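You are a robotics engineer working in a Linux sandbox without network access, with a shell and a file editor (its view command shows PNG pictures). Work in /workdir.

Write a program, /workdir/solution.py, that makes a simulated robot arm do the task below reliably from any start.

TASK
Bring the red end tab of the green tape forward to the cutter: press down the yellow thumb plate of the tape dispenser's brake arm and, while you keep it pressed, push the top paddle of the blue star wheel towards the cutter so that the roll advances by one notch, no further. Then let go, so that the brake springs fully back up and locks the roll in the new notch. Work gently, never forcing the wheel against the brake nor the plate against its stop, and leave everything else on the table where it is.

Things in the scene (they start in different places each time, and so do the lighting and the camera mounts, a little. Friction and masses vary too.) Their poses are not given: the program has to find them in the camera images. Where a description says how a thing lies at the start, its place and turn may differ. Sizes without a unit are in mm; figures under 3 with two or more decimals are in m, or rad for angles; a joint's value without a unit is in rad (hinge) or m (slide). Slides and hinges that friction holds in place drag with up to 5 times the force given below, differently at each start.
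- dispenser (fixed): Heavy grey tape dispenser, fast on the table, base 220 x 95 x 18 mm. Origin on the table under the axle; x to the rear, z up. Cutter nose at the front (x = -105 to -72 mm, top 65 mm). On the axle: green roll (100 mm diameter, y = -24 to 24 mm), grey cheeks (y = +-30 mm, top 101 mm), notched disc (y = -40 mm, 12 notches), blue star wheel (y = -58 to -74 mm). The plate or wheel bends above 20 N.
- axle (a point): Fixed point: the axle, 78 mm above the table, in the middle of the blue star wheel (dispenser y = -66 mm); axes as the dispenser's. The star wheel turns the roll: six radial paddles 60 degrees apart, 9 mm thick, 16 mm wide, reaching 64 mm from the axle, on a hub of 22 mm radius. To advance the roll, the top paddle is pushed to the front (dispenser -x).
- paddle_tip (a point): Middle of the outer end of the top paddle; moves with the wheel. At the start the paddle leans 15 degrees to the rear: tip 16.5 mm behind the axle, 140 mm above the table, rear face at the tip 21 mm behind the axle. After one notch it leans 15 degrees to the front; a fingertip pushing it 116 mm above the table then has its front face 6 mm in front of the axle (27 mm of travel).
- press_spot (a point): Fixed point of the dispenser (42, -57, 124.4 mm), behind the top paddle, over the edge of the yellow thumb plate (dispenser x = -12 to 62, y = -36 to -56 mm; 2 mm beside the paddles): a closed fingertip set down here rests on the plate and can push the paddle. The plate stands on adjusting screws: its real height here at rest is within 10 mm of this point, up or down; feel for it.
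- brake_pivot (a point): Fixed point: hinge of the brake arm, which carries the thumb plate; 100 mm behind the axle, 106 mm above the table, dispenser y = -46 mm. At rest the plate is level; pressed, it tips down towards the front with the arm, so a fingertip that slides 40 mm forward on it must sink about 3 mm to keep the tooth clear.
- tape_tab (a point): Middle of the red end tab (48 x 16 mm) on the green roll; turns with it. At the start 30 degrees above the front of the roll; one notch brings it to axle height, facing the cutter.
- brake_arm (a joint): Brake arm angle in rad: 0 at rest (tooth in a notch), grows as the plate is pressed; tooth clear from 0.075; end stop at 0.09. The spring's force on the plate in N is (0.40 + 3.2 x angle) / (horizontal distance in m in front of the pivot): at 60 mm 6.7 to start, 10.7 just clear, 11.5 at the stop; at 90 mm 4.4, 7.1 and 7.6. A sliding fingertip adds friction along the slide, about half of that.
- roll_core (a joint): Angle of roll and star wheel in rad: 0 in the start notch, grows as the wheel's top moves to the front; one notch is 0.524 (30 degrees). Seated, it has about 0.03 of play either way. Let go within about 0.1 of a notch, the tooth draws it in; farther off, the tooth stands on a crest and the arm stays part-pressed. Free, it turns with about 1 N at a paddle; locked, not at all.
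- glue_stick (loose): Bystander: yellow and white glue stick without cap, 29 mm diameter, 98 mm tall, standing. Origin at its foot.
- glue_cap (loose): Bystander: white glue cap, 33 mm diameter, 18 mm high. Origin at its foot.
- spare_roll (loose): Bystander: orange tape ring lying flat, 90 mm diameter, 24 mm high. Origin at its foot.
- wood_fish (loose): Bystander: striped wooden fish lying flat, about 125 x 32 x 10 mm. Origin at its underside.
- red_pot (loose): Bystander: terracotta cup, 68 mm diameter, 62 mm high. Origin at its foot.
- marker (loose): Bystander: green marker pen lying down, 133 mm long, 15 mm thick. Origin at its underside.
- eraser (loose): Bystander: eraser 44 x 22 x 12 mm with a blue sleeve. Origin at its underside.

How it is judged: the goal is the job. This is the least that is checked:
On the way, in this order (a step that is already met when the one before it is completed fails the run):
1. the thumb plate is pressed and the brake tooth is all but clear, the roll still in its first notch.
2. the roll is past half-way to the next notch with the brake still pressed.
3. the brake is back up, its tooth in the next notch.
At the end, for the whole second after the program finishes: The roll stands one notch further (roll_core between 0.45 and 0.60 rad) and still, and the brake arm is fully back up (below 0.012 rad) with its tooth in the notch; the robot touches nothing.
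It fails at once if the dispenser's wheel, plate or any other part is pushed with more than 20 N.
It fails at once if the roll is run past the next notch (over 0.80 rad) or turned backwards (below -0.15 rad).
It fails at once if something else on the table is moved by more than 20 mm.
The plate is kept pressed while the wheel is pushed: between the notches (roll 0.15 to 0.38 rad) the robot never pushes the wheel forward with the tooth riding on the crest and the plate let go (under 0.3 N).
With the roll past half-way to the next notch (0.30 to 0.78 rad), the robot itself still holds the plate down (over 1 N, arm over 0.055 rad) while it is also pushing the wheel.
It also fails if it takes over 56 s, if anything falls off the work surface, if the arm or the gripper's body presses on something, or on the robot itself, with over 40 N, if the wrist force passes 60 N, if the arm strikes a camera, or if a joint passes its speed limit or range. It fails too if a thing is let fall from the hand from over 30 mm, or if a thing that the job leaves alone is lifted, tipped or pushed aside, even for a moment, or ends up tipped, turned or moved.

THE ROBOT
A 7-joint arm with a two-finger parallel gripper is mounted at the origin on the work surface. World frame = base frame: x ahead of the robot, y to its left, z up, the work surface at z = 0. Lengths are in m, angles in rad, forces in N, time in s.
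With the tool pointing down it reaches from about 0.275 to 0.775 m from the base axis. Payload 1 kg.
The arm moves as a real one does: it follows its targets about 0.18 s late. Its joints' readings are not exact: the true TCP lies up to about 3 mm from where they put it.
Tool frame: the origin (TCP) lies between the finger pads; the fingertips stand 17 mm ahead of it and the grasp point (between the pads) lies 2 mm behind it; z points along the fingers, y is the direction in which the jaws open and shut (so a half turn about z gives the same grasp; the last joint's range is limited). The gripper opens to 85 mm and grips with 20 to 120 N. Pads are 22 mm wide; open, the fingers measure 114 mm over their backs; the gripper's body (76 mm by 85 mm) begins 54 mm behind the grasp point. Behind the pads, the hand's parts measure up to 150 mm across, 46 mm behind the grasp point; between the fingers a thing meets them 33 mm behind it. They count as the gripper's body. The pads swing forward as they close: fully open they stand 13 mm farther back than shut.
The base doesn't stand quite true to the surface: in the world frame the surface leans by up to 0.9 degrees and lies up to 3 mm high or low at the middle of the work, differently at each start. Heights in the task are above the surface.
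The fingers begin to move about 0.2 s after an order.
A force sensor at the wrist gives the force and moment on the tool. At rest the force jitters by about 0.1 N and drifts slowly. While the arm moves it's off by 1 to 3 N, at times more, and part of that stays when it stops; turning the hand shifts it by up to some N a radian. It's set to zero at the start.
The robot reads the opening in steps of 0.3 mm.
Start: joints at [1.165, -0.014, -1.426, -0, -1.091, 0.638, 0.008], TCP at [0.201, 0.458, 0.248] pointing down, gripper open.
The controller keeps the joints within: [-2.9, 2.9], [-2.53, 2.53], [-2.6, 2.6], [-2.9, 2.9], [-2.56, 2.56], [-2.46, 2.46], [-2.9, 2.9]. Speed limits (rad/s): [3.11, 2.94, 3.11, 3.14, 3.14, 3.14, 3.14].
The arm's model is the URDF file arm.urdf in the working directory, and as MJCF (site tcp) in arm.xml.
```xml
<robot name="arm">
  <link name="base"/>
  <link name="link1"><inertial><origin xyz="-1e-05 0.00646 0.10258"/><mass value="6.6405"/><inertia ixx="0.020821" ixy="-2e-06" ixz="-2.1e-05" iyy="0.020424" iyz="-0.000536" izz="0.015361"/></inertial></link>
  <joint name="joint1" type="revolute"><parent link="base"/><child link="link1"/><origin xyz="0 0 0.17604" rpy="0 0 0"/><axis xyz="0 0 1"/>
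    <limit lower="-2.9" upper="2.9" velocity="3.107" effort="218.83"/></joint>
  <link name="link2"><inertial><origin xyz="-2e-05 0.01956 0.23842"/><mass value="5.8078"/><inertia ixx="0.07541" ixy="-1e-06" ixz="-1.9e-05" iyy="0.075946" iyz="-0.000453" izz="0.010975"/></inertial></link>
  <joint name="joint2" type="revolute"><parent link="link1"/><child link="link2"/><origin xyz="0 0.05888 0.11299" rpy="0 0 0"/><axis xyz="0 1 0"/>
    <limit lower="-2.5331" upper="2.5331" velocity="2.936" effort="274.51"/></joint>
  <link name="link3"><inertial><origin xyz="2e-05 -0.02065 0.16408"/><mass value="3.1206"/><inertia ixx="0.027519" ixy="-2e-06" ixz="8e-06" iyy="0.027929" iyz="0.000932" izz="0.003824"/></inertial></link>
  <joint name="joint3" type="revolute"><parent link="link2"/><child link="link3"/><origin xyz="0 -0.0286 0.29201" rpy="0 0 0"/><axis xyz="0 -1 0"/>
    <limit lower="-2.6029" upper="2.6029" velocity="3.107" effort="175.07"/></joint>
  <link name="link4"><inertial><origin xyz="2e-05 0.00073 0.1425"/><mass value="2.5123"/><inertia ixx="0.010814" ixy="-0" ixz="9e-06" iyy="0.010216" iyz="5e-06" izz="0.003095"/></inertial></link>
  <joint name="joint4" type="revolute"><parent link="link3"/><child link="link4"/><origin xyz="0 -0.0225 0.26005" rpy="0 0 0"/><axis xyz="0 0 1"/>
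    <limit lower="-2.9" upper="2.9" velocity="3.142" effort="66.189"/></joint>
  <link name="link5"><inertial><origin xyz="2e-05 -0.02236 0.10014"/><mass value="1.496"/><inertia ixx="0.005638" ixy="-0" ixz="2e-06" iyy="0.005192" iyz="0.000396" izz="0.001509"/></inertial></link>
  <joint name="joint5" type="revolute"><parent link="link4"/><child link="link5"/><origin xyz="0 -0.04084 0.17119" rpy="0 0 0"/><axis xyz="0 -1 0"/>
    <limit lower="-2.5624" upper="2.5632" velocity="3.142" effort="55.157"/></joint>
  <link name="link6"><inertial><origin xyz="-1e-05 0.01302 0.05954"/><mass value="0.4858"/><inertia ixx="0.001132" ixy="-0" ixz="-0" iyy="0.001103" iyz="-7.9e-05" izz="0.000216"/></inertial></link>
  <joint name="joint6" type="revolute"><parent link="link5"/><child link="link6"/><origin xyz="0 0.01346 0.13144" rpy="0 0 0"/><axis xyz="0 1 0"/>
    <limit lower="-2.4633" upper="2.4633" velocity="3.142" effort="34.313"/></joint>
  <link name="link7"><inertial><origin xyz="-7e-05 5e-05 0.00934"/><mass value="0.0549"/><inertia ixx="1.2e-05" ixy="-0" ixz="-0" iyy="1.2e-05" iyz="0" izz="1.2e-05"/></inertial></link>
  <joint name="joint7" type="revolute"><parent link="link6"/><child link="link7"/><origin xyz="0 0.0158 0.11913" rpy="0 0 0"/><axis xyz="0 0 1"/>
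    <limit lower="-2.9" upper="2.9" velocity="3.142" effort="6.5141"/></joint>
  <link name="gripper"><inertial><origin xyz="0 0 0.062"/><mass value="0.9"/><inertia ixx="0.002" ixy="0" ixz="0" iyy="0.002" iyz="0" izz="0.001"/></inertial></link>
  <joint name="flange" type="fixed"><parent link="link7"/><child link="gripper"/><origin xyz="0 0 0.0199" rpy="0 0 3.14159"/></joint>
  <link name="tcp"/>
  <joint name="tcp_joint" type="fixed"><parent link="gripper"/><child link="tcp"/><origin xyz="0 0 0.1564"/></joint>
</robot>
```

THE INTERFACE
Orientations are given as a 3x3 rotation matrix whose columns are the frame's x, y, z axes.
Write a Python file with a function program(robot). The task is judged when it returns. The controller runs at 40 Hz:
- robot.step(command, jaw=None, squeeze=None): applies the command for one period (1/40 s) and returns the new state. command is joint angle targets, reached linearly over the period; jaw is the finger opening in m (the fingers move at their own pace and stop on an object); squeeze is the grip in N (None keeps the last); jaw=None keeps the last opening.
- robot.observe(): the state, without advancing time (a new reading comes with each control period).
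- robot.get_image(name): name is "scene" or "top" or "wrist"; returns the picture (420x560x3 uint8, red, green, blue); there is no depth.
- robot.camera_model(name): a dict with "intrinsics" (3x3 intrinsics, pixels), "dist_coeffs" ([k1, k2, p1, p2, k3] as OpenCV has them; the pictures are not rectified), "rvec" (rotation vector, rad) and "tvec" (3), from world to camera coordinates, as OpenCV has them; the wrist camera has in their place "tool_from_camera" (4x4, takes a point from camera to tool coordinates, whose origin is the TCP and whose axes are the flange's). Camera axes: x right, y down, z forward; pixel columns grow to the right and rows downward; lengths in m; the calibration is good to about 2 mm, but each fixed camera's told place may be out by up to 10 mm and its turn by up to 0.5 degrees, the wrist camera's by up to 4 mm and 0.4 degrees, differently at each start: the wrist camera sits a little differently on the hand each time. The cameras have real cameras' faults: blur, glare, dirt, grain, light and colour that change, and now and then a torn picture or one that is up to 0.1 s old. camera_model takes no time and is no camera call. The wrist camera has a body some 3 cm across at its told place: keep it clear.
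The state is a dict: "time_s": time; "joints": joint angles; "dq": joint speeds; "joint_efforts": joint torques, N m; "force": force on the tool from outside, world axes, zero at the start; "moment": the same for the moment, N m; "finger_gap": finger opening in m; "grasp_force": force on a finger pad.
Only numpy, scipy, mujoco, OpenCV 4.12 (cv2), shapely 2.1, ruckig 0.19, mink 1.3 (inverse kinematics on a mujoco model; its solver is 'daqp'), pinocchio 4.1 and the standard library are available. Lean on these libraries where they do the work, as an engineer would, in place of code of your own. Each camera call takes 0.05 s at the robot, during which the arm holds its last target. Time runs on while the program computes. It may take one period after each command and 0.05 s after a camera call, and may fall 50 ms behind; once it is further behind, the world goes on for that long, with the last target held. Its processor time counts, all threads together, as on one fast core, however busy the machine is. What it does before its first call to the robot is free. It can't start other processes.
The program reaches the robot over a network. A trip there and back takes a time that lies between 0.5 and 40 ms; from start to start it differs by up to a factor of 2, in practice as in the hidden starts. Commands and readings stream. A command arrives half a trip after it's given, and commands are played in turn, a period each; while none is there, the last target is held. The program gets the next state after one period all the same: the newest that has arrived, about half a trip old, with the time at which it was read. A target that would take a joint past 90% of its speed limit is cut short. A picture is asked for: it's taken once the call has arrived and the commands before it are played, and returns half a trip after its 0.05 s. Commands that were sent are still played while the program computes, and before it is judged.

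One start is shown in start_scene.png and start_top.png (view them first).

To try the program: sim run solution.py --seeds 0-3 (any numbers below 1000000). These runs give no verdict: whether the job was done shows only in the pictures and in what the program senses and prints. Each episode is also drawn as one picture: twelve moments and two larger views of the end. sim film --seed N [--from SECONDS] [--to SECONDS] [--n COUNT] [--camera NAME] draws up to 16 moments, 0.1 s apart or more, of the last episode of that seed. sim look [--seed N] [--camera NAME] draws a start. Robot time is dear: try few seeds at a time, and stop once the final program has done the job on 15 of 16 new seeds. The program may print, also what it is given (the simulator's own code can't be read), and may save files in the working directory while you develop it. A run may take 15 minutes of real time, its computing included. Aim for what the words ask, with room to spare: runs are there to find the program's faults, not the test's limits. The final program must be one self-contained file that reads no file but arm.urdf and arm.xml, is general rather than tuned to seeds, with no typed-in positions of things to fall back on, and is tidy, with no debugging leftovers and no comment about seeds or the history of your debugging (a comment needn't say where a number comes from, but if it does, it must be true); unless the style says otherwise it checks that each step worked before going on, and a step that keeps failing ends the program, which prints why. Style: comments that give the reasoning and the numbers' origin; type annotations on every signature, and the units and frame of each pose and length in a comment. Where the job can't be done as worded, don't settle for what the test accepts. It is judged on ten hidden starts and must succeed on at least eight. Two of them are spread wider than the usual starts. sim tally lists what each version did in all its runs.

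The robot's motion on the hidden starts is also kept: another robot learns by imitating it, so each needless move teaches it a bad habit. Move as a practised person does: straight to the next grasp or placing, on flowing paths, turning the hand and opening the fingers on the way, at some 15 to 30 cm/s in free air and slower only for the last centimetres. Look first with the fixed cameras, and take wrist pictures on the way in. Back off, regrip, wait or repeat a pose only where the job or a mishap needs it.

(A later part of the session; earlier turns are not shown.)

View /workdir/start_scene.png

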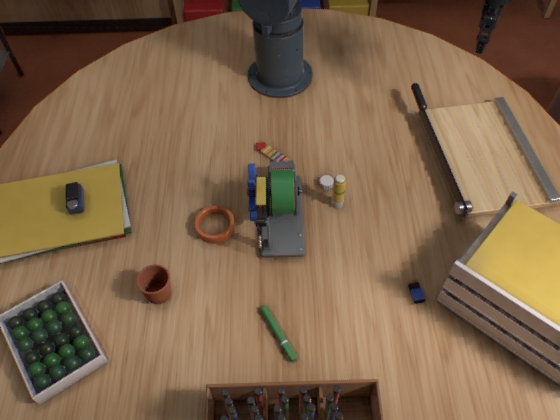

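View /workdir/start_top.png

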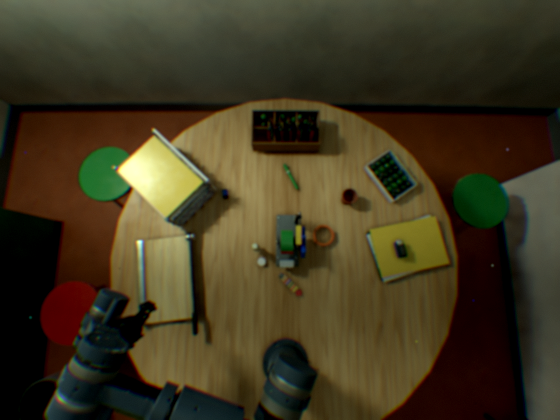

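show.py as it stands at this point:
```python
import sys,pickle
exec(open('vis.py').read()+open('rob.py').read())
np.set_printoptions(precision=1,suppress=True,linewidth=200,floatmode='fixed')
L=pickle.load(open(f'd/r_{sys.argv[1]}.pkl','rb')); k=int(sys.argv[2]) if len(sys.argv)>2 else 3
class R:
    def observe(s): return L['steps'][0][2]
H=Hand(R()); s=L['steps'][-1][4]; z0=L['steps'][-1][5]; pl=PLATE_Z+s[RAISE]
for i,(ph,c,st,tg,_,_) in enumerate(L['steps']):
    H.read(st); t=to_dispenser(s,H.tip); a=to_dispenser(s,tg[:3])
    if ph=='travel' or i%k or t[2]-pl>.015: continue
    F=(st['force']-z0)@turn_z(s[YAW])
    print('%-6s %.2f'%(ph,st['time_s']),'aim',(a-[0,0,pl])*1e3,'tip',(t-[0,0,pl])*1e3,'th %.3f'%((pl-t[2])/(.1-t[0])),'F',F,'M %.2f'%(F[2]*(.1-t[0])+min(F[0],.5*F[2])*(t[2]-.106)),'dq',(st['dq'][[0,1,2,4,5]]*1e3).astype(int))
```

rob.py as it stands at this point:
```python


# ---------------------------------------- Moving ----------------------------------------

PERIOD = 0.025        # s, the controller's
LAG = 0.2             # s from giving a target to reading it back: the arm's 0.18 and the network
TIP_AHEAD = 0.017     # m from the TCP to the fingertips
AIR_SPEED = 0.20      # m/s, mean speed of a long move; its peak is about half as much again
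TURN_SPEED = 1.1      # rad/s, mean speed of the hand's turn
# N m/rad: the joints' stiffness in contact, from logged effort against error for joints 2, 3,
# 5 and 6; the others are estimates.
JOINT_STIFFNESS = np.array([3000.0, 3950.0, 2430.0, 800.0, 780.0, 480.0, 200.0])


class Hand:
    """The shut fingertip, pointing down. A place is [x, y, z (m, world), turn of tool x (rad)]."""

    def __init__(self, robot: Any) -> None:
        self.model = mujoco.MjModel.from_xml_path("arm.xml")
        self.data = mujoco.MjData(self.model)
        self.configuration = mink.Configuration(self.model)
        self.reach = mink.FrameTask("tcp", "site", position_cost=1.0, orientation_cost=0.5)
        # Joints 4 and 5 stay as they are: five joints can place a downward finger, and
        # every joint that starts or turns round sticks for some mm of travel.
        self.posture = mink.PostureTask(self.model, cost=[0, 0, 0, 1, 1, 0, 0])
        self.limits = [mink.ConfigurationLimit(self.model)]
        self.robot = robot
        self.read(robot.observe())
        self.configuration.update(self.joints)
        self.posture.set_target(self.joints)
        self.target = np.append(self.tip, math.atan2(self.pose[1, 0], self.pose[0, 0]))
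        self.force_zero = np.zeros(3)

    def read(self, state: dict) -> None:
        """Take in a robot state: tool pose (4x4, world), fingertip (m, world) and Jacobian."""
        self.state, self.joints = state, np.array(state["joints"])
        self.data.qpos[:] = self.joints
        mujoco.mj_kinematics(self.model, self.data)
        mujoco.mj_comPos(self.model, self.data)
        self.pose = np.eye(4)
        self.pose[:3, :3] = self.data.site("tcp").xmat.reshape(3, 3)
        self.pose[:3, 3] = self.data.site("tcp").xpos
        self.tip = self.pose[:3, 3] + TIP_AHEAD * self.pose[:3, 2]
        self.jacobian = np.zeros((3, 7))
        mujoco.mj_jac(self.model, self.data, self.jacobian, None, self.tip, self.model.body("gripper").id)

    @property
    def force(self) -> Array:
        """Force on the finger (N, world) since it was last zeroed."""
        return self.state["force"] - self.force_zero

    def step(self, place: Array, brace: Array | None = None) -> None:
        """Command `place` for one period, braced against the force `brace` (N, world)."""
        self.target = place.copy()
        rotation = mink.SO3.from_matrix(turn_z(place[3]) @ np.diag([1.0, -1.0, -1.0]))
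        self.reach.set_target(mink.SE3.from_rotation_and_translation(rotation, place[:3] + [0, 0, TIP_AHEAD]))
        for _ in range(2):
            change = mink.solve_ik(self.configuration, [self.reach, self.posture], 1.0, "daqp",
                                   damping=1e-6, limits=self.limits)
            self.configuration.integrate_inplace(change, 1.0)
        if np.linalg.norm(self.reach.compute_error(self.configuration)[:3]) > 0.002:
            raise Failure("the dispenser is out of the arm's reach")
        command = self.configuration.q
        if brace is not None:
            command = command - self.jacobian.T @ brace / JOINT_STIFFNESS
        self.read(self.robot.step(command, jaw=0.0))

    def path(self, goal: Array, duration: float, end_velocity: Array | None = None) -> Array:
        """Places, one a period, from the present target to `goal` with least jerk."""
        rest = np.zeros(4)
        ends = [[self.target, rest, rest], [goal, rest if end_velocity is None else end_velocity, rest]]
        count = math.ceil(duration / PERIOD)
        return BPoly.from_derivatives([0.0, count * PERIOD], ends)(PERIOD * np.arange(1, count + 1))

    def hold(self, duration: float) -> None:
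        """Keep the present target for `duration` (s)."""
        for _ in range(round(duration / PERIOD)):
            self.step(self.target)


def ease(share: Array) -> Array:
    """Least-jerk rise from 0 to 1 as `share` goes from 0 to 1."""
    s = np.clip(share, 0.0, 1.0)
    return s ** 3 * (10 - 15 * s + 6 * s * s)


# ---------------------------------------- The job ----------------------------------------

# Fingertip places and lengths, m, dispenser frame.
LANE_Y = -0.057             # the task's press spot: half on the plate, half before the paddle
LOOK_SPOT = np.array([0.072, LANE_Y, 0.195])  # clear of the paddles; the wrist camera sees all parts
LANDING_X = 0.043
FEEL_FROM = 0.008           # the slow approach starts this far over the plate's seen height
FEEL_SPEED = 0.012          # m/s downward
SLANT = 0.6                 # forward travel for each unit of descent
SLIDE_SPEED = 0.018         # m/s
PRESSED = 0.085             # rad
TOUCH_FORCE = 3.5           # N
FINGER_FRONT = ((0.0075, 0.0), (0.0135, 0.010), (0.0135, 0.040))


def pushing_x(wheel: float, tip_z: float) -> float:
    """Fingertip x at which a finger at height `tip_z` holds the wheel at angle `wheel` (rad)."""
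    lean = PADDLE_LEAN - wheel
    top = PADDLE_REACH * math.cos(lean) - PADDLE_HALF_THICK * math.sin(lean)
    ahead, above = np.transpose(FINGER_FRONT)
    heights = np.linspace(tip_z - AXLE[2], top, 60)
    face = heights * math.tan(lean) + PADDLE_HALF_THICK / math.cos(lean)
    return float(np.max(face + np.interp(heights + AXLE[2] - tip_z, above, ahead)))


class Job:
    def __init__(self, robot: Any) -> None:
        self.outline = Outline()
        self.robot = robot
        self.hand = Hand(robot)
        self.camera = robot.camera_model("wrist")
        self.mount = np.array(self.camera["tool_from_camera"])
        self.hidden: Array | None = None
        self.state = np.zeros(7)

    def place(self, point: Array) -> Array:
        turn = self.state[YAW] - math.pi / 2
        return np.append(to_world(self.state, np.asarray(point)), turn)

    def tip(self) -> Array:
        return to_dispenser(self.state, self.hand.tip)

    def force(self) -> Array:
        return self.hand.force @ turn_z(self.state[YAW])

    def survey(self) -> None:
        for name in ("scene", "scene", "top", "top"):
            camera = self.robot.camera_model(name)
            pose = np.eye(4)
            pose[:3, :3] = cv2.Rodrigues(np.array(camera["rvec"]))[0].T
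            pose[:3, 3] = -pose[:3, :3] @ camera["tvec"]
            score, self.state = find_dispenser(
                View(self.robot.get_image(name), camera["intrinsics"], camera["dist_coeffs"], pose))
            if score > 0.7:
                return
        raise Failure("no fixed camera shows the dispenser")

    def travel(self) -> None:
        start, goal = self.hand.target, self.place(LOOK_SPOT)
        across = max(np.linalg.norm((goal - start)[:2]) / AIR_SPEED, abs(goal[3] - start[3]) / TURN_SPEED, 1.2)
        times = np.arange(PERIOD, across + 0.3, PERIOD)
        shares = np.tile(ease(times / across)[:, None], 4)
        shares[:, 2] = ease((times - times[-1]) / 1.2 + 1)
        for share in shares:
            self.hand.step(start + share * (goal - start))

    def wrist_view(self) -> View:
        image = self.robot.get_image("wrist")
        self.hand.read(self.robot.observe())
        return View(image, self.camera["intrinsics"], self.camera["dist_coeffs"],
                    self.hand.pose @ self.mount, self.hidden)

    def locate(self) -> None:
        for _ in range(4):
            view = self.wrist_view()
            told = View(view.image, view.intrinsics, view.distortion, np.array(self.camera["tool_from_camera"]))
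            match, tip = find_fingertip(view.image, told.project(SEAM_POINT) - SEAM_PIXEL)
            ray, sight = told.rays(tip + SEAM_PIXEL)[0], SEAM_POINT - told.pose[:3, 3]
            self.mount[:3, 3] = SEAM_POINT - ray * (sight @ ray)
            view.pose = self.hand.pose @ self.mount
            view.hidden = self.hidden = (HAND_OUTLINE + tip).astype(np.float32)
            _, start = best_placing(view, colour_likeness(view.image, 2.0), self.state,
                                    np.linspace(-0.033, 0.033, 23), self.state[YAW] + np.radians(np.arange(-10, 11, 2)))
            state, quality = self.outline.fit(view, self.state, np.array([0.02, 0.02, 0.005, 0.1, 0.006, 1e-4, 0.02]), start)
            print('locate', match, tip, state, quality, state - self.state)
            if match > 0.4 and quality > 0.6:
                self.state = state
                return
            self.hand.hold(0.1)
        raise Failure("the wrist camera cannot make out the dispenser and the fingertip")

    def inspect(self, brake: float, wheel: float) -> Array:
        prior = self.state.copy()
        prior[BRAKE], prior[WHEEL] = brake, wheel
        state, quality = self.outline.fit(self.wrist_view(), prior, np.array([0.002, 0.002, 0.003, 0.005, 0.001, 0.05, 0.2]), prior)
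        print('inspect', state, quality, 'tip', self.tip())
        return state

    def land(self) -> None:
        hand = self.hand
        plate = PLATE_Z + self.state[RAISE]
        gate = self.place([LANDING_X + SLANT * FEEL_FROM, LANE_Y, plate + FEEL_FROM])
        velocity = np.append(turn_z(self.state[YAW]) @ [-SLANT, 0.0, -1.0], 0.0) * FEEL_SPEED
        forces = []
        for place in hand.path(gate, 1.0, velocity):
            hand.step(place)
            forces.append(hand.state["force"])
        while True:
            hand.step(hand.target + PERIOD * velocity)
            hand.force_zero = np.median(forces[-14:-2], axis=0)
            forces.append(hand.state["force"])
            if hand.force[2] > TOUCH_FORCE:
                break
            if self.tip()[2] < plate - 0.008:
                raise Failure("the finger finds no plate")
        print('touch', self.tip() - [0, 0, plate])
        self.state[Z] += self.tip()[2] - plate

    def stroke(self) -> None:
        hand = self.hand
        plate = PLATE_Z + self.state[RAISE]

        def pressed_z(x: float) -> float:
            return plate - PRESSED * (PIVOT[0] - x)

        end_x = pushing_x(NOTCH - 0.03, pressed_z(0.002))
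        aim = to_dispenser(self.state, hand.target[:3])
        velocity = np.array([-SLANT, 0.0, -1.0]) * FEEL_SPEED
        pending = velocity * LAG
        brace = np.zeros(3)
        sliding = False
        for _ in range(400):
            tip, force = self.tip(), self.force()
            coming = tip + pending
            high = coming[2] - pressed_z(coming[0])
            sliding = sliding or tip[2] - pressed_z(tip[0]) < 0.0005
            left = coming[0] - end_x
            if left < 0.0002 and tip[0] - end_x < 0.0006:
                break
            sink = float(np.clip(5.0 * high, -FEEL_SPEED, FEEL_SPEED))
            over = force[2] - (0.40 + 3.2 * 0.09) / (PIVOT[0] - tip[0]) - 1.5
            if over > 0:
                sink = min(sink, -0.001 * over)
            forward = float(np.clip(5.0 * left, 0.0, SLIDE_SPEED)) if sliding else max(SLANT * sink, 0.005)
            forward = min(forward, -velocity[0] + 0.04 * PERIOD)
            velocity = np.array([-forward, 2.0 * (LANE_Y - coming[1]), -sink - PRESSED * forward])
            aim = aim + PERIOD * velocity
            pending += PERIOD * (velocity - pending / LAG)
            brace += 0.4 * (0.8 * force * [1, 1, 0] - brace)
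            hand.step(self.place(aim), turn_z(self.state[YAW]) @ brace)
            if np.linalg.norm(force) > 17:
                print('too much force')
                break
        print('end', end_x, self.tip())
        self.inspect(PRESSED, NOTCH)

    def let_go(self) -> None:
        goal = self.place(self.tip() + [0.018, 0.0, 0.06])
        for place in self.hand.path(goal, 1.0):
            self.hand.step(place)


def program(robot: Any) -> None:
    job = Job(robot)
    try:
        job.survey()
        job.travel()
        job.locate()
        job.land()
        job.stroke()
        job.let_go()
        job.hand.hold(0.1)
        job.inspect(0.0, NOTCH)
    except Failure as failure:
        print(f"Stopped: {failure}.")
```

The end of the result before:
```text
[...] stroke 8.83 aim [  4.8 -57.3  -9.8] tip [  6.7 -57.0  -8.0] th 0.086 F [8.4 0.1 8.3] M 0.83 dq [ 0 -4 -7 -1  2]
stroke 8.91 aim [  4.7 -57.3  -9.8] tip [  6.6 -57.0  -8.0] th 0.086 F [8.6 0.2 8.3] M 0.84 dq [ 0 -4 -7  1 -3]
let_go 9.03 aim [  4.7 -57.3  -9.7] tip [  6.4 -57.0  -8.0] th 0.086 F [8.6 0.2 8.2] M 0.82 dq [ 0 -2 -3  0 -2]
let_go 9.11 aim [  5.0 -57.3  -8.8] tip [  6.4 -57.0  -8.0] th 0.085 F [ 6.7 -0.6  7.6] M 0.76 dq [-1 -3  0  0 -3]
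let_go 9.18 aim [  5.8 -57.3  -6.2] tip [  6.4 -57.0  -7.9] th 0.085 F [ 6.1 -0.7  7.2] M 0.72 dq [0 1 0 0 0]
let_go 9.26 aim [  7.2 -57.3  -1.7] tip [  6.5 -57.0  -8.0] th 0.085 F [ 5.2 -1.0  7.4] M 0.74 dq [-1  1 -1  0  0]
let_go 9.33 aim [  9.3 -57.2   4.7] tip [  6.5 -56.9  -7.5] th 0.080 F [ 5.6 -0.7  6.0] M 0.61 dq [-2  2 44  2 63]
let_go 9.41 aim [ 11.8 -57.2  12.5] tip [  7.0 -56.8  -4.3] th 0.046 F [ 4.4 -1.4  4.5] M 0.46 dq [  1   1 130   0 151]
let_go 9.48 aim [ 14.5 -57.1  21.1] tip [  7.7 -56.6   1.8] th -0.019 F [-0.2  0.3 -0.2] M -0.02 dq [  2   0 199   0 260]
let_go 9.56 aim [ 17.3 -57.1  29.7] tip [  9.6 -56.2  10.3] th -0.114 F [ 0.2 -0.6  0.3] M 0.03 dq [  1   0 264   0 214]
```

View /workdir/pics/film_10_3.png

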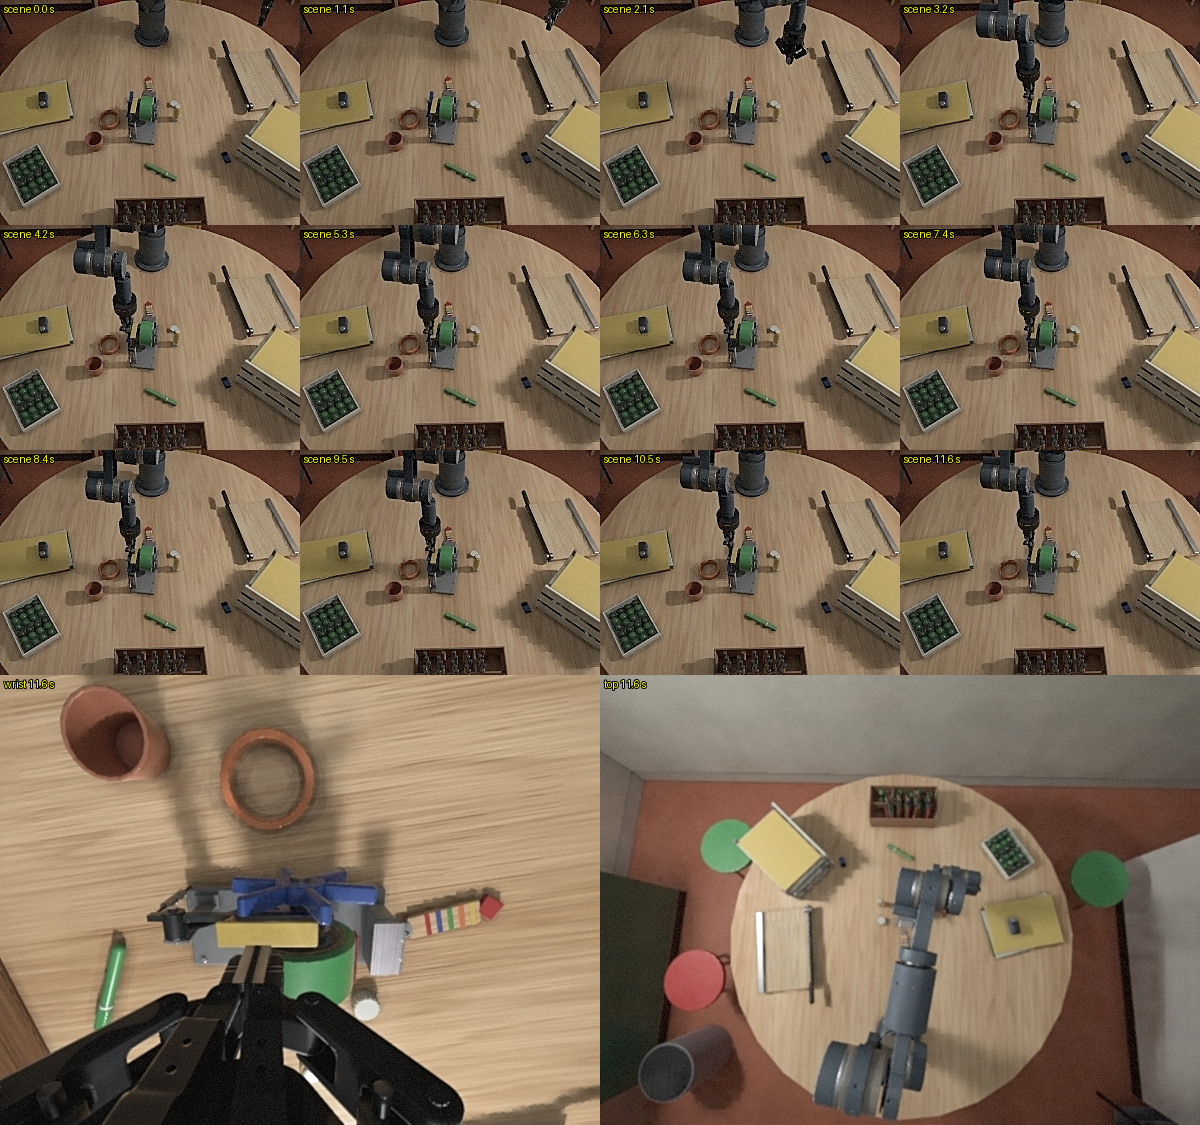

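```bash
cd /workdir; cp d/r_4783.pkl d/keep4.pkl; cat vis.py rob.py dbg.py | sed 's/^LANE_Y = -0.057/LANE_Y = -0.044/' > exp.py; sim run exp.py --seeds 4; python3 show.py 4783 | cut -c1-130; python3 - <<'E'
import pickle,cv2,numpy as np
r=[]
for f in ('d/r_8407.pkl','d/keep4.pkl','d/r_4783.pkl'):
    L=pickle.load(open(f,'rb')); r.append(np.hstack([cv2.resize(i[1][170:320,150:360,::-1],None,fx=4,fy=4,interpolation=cv2.INTER_CUBIC) for i in L['imgs'][-2:]]))
cv2.imwrite('m.png',np.vstack(r))
E
```

View /workdir/m.png

```text
seed 4: ran (11.48 s, 0.05 s of it while the program computed)
  peaks (forces smoothed over 0.04 s; joint_speed as a share of its limit): {'wrist_N': 11.95, 'joint_speed': 0.28}
  printed:
    locate 0.714052140712738 [238.375 250.875] [ 0.5664 -0.0237 -0.0009 -0.3462  0.0033 -0.     -0.0139] 0.9272727272727272 [ 0.0092  0.0036 -0.0009  0.0378  0.0033 -0.     -0.0139]
    touch [ 0.0455 -0.044   0.004 ]
    end 0.005991106389358386 [ 0.0066 -0.044   0.1197]
    inspect [ 0.5681 -0.0235  0.0023 -0.3476  0.0029  0.1086  0.5304] 0.088 tip [ 0.0065 -0.044   0.1197]
    inspect [ 0.5701 -0.0202  0.005  -0.355   0.0014  0.135   0.5554] 0.38461538461538464 tip [ 0.0244 -0.0439  0.1788]
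    d/r_4783.pkl
seed 4 drawn, picture: /workdir/pics/film_11_4.png
1 run
land   4.76 aim [ 48.9 -44.1   6.4] tip [ 51.0 -46.0  14.7] th -0.299 F [ 0.3 -0.4  0.2] M 0.02 dq [  26  -25 -157    1 -153]
land   4.83 aim [ 48.2 -44.0   4.7] tip [ 49.8 -45.1  10.4] th -0.208 F [0.2 0.3 0.5] M 0.03 dq [  21  -21 -123   -2 -113]
land   4.91 aim [ 47.6 -44.0   3.7] tip [ 48.9 -44.6   7.5] th -0.146 F [ 0.1  0.0 -0.3] M -0.02 dq [ 16 -17 -85   1 -79]
land   4.98 aim [ 47.1 -44.0   2.8] tip [ 48.3 -44.3   5.6] th -0.108 F [-0.3 -0.1 -0.0] M -0.01 dq [  6 -16 -59   2 -52]
land   5.06 aim [ 46.5 -44.0   1.9] tip [ 47.9 -44.1   4.4] th -0.085 F [-0.2  0.2 -0.2] M -0.01 dq [  4 -19 -45   0 -38]
land   5.13 aim [ 46.0 -44.0   1.0] tip [ 47.5 -44.0   3.6] th -0.068 F [-0.1  0.2  0.0] M -0.00 dq [  3 -18 -44   0 -30]
land   5.21 aim [ 45.5 -44.0   0.1] tip [ 47.0 -44.0   2.6] th -0.049 F [ 0.2  0.0 -0.0] M -0.00 dq [  0 -17 -45  -2 -30]
land   5.28 aim [ 44.9 -44.0  -0.8] tip [ 46.4 -44.0   1.6] th -0.030 F [-0.0 -0.1  0.4] M 0.02 dq [  3 -13 -45  -1 -29]
land   5.36 aim [ 44.4 -44.0  -1.7] tip [ 45.8 -44.0   0.6] th -0.011 F [-0.3  0.0  0.0] M -0.00 dq [  3 -15 -45   0 -30]
stroke 5.43 aim [ 43.8 -44.0  -2.6] tip [ 45.5 -44.0  -0.2] th 0.003 F [ 0.4 -0.9  5.7] M 0.32 dq [  1 -17 -32   0 -27]
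stroke 5.51 aim [ 43.4 -44.0  -3.4] tip [ 45.4 -44.0  -0.4] th 0.007 F [ 1.4 -1.3  6.3] M 0.37 dq [  0 -16 -34   0 -30]
stroke 5.58 aim [ 42.9 -44.0  -4.2] tip [ 45.2 -44.0  -0.9] th 0.016 F [ 2.3 -1.6  6.7] M 0.42 dq [  2 -17 -37   2 -31]
stroke 5.66 aim [ 42.6 -44.0  -4.8] tip [ 44.9 -43.9  -1.6] th 0.029 F [ 2.8 -1.9  7.2] M 0.45 dq [  2 -12 -34   1 -26]
stroke 5.73 aim [ 42.2 -44.0  -5.2] tip [ 44.6 -43.9  -2.2] th 0.040 F [ 4.1 -2.4  7.9] M 0.52 dq [  3 -14 -29   0 -25]
stroke 5.81 aim [ 41.8 -44.0  -5.5] tip [ 44.4 -43.9  -2.7] th 0.049 F [ 5.0 -2.6  8.2] M 0.53 dq [  0 -11 -26   0 -22]
stroke 5.88 aim [ 41.4 -44.0  -5.8] tip [ 44.2 -43.9  -3.1] th 0.056 F [ 6.1 -3.0  8.2] M 0.53 dq [  1 -10 -26   1 -20]
stroke 5.96 aim [ 41.1 -44.1  -6.0] tip [ 44.0 -43.8  -3.4] th 0.061 F [ 7.4 -3.1  8.2] M 0.53 dq [  2 -12 -25   2 -18]
stroke 6.03 aim [ 40.7 -44.1  -6.2] tip [ 43.6 -43.8  -3.7] th 0.065 F [ 7.8 -1.7  8.2] M 0.54 dq [  5 -14 -21  -2  -4]
stroke 6.11 aim [ 40.3 -44.1  -6.4] tip [ 43.1 -43.7  -3.9] th 0.069 F [ 7.7 -1.4  8.4] M 0.55 dq [  4 -11 -23   0  -5]
stroke 6.18 aim [ 39.9 -44.2  -6.5] tip [ 42.6 -43.7  -4.2] th 0.072 F [ 7.9 -0.8  8.7] M 0.57 dq [  2 -15 -22   1  -5]
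stroke 6.26 aim [ 39.6 -44.2  -6.6] tip [ 42.2 -43.7  -4.3] th 0.075 F [ 8.0 -0.2  8.9] M 0.59 dq [  1 -15 -20   0  -4]
stroke 6.33 aim [ 39.2 -44.2  -6.7] tip [ 41.8 -43.7  -4.5] th 0.077 F [ 7.8 -0.0  9.0] M 0.60 dq [  0 -16 -25  -2  -5]
stroke 6.41 aim [ 38.7 -44.3  -6.8] tip [ 41.4 -43.7  -4.6] th 0.078 F [8.2 0.3 9.0] M 0.60 dq [  0 -17 -23   0  -3]
stroke 6.48 aim [ 37.9 -44.3  -6.9] tip [ 41.0 -43.8  -4.7] th 0.079 F [7.9 0.5 8.9] M 0.60 dq [  2 -18 -25  -1  -5]
stroke 6.56 aim [ 36.9 -44.3  -7.1] tip [ 40.5 -43.8  -4.8] th 0.080 F [8.0 0.7 9.1] M 0.62 dq [  1 -24 -33   1  -4]
stroke 6.63 aim [ 35.7 -44.3  -7.2] tip [ 39.7 -43.9  -4.9] th 0.082 F [8.1 0.3 9.1] M 0.62 dq [  2 -35 -44   0  -7]
stroke 6.71 aim [ 34.4 -44.3  -7.3] tip [ 38.8 -43.9  -5.1] th 0.083 F [8.1 0.3 8.9] M 0.62 dq [  3 -39 -53   0 -10]
stroke 6.78 aim [ 33.0 -44.3  -7.4] tip [ 37.7 -44.0  -5.2] th 0.083 F [7.9 0.2 8.7] M 0.61 dq [  5 -48 -66  -3 -12]
stroke 6.86 aim [ 31.7 -44.3  -7.5] tip [ 36.4 -44.0  -5.4] th 0.085 F [7.7 0.2 8.7] M 0.63 dq [  4 -55 -69  -1 -14]
stroke 6.93 aim [ 30.3 -44.3  -7.7] tip [ 35.0 -44.0  -5.5] th 0.085 F [8.0 0.4 8.9] M 0.65 dq [  5 -56 -67  -1 -14]
stroke 7.01 aim [ 29.0 -44.3  -7.8] tip [ 33.6 -44.0  -5.7] th 0.085 F [7.8 0.0 8.6] M 0.64 dq [  7 -57 -72  -2 -10]
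stroke 7.08 aim [ 27.6 -44.3  -7.9] tip [ 32.3 -44.0  -5.8] th 0.086 F [ 7.5 -0.1  8.3] M 0.63 dq [  5 -56 -72   0 -13]
stroke 7.16 aim [ 26.3 -44.3  -8.0] tip [ 30.9 -44.0  -5.9] th 0.086 F [ 7.7 -0.3  8.4] M 0.65 dq [  5 -57 -71  -1 -15]
stroke 7.23 aim [ 24.9 -44.3  -8.1] tip [ 29.6 -44.0  -6.0] th 0.085 F [ 7.4 -0.2  8.4] M 0.66 dq [  5 -57 -66  -2 -15]
stroke 7.31 aim [ 23.6 -44.3  -8.2] tip [ 28.3 -44.0  -6.1] th 0.085 F [ 7.9 -0.0  8.7] M 0.69 dq [  9 -57 -71   0 -12]
stroke 7.38 aim [ 22.2 -44.3  -8.3] tip [ 26.9 -44.0  -6.2] th 0.085 F [ 7.3 -0.1  8.3] M 0.67 dq [  6 -54 -70   0 -10]
stroke 7.46 aim [ 20.9 -44.3  -8.4] tip [ 25.6 -44.0  -6.3] th 0.085 F [ 7.3 -0.0  8.5] M 0.70 dq [  8 -56 -72   3 -12]
stroke 7.53 aim [ 19.5 -44.3  -8.5] tip [ 24.2 -44.0  -6.5] th 0.085 F [ 7.3 -0.0  8.3] M 0.69 dq [  4 -53 -70   0 -11]
stroke 7.61 aim [ 18.2 -44.3  -8.6] tip [ 22.8 -44.0  -6.6] th 0.085 F [ 7.3 -0.0  8.4] M 0.71 dq [  6 -54 -71   0 -12]
stroke 7.68 aim [ 16.8 -44.3  -8.7] tip [ 21.5 -44.0  -6.7] th 0.085 F [ 7.4 -0.1  8.2] M 0.71 dq [  5 -56 -68  -1 -14]
stroke 7.76 aim [ 15.5 -44.3  -8.9] tip [ 20.2 -44.0  -6.8] th 0.085 F [ 7.7 -0.1  8.2] M 0.72 dq [  8 -57 -66  -1 -13]
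stroke 7.83 aim [ 14.1 -44.3  -9.0] tip [ 18.8 -44.0  -6.9] th 0.085 F [7.6 0.0 8.2] M 0.72 dq [  8 -56 -66   1 -12]
stroke 7.91 aim [ 12.8 -44.3  -9.1] tip [ 17.5 -44.0  -7.0] th 0.085 F [7.3 0.3 8.4] M 0.75 dq [  7 -58 -70   0 -15]
stroke 7.98 aim [ 11.4 -44.3  -9.2] tip [ 16.1 -44.0  -7.1] th 0.085 F [7.3 0.3 8.3] M 0.76 dq [  6 -57 -67   0 -10]
stroke 8.06 aim [ 10.1 -44.3  -9.3] tip [ 14.8 -44.0  -7.3] th 0.085 F [7.5 0.0 8.3] M 0.77 dq [  6 -58 -67   0 -12]
stroke 8.13 aim [  8.7 -44.3  -9.4] tip [ 13.4 -44.0  -7.4] th 0.085 F [ 7.4 -0.2  8.2] M 0.76 dq [  7 -54 -70   1 -11]
stroke 8.21 aim [  7.5 -44.3  -9.5] tip [ 12.1 -44.0  -7.5] th 0.085 F [ 7.6 -0.0  8.3] M 0.79 dq [  8 -56 -69  -1 -13]
stroke 8.28 aim [  6.6 -44.3  -9.6] tip [ 10.7 -44.0  -7.6] th 0.085 F [7.3 0.1 8.6] M 0.83 dq [ 10 -55 -64   2 -11]
stroke 8.36 aim [  6.1 -44.3  -9.6] tip [  9.5 -44.0  -7.7] th 0.085 F [7.1 0.2 8.4] M 0.82 dq [  7 -46 -56   0 -10]
stroke 8.43 aim [  5.8 -44.3  -9.7] tip [  8.5 -44.0  -7.8] th 0.085 F [ 7.0 -0.0  8.2] M 0.81 dq [  2 -32 -37   0  -7]
stroke 8.51 aim [  5.6 -44.3  -9.7] tip [  7.9 -44.0  -7.8] th 0.085 F [ 6.8 -0.0  8.0] M 0.79 dq [  2 -17 -28  -2  -7]
stroke 8.58 aim [  5.5 -44.3  -9.7] tip [  7.5 -44.0  -7.9] th 0.085 F [ 7.0 -0.3  8.0] M 0.79 dq [  2 -13 -17   0  -4]
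stroke 8.66 aim [  5.3 -44.3  -9.7] tip [  7.2 -44.0  -7.9] th 0.085 F [ 7.2 -0.3  8.1] M 0.80 dq [  0 -11 -12   1  -2]
stroke 8.73 aim [  5.2 -44.3  -9.7] tip [  7.0 -44.0  -7.9] th 0.085 F [ 7.2 -0.4  8.0] M 0.80 dq [ 0 -4 -7 -1  0]
stroke 8.81 aim [  5.1 -44.3  -9.7] tip [  6.9 -44.0  -7.9] th 0.085 F [ 7.2 -0.5  8.2] M 0.82 dq [ 1 -5 -8  0  2]
stroke 8.88 aim [  5.0 -44.3  -9.7] tip [  6.7 -44.0  -7.9] th 0.085 F [ 7.2 -0.4  8.2] M 0.82 dq [-2 -8 -7  0  1]
stroke 8.96 aim [  4.9 -44.3  -9.7] tip [  6.6 -44.0  -7.9] th 0.085 F [ 7.3 -0.4  8.3] M 0.83 dq [ 0 -3 -5  0  0]
let_go 9.08 aim [  4.9 -44.3  -9.7] tip [  6.4 -44.0  -8.0] th 0.085 F [ 7.2 -0.4  8.2] M 0.83 dq [ 1 -4 -4 -1 -4]
let_go 9.16 aim [  5.2 -44.3  -8.7] tip [  6.5 -44.0  -7.9] th 0.085 F [ 5.6 -0.9  7.4] M 0.75 dq [ 0  0 -1  0 -2]
let_go 9.23 aim [  6.0 -44.3  -6.2] tip [  6.5 -44.0  -7.9] th 0.085 F [ 5.4 -0.9  7.2] M 0.72 dq [0 3 0 0 0]
let_go 9.31 aim [  7.4 -44.2  -1.6] tip [  6.5 -44.0  -7.9] th 0.085 F [ 5.3 -1.0  7.1] M 0.72 dq [-1  0  0  0 -1]
let_go 9.38 aim [  9.5 -44.2   4.8] tip [  6.6 -43.9  -7.5] th 0.080 F [ 5.1 -1.1  5.9] M 0.60 dq [ 0 -1 41 -1 63]
let_go 9.46 aim [ 11.9 -44.2  12.6] tip [  7.0 -43.9  -4.3] th 0.046 F [ 4.4 -2.0  4.9] M 0.50 dq [  0   0 131  -3 160]
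let_go 9.53 aim [ 14.7 -44.1  21.1] tip [  7.7 -43.6   1.8] th -0.020 F [-0.6 -0.4 -0.0] M -0.02 dq [  0   2 201   1 258]
let_go 9.61 aim [ 17.4 -44.1  29.7] tip [  9.8 -43.2  10.5] th -0.116 F [ 0.2 -0.5 -0.5] M -0.05 dq [  0  -2 263   1 213]
```

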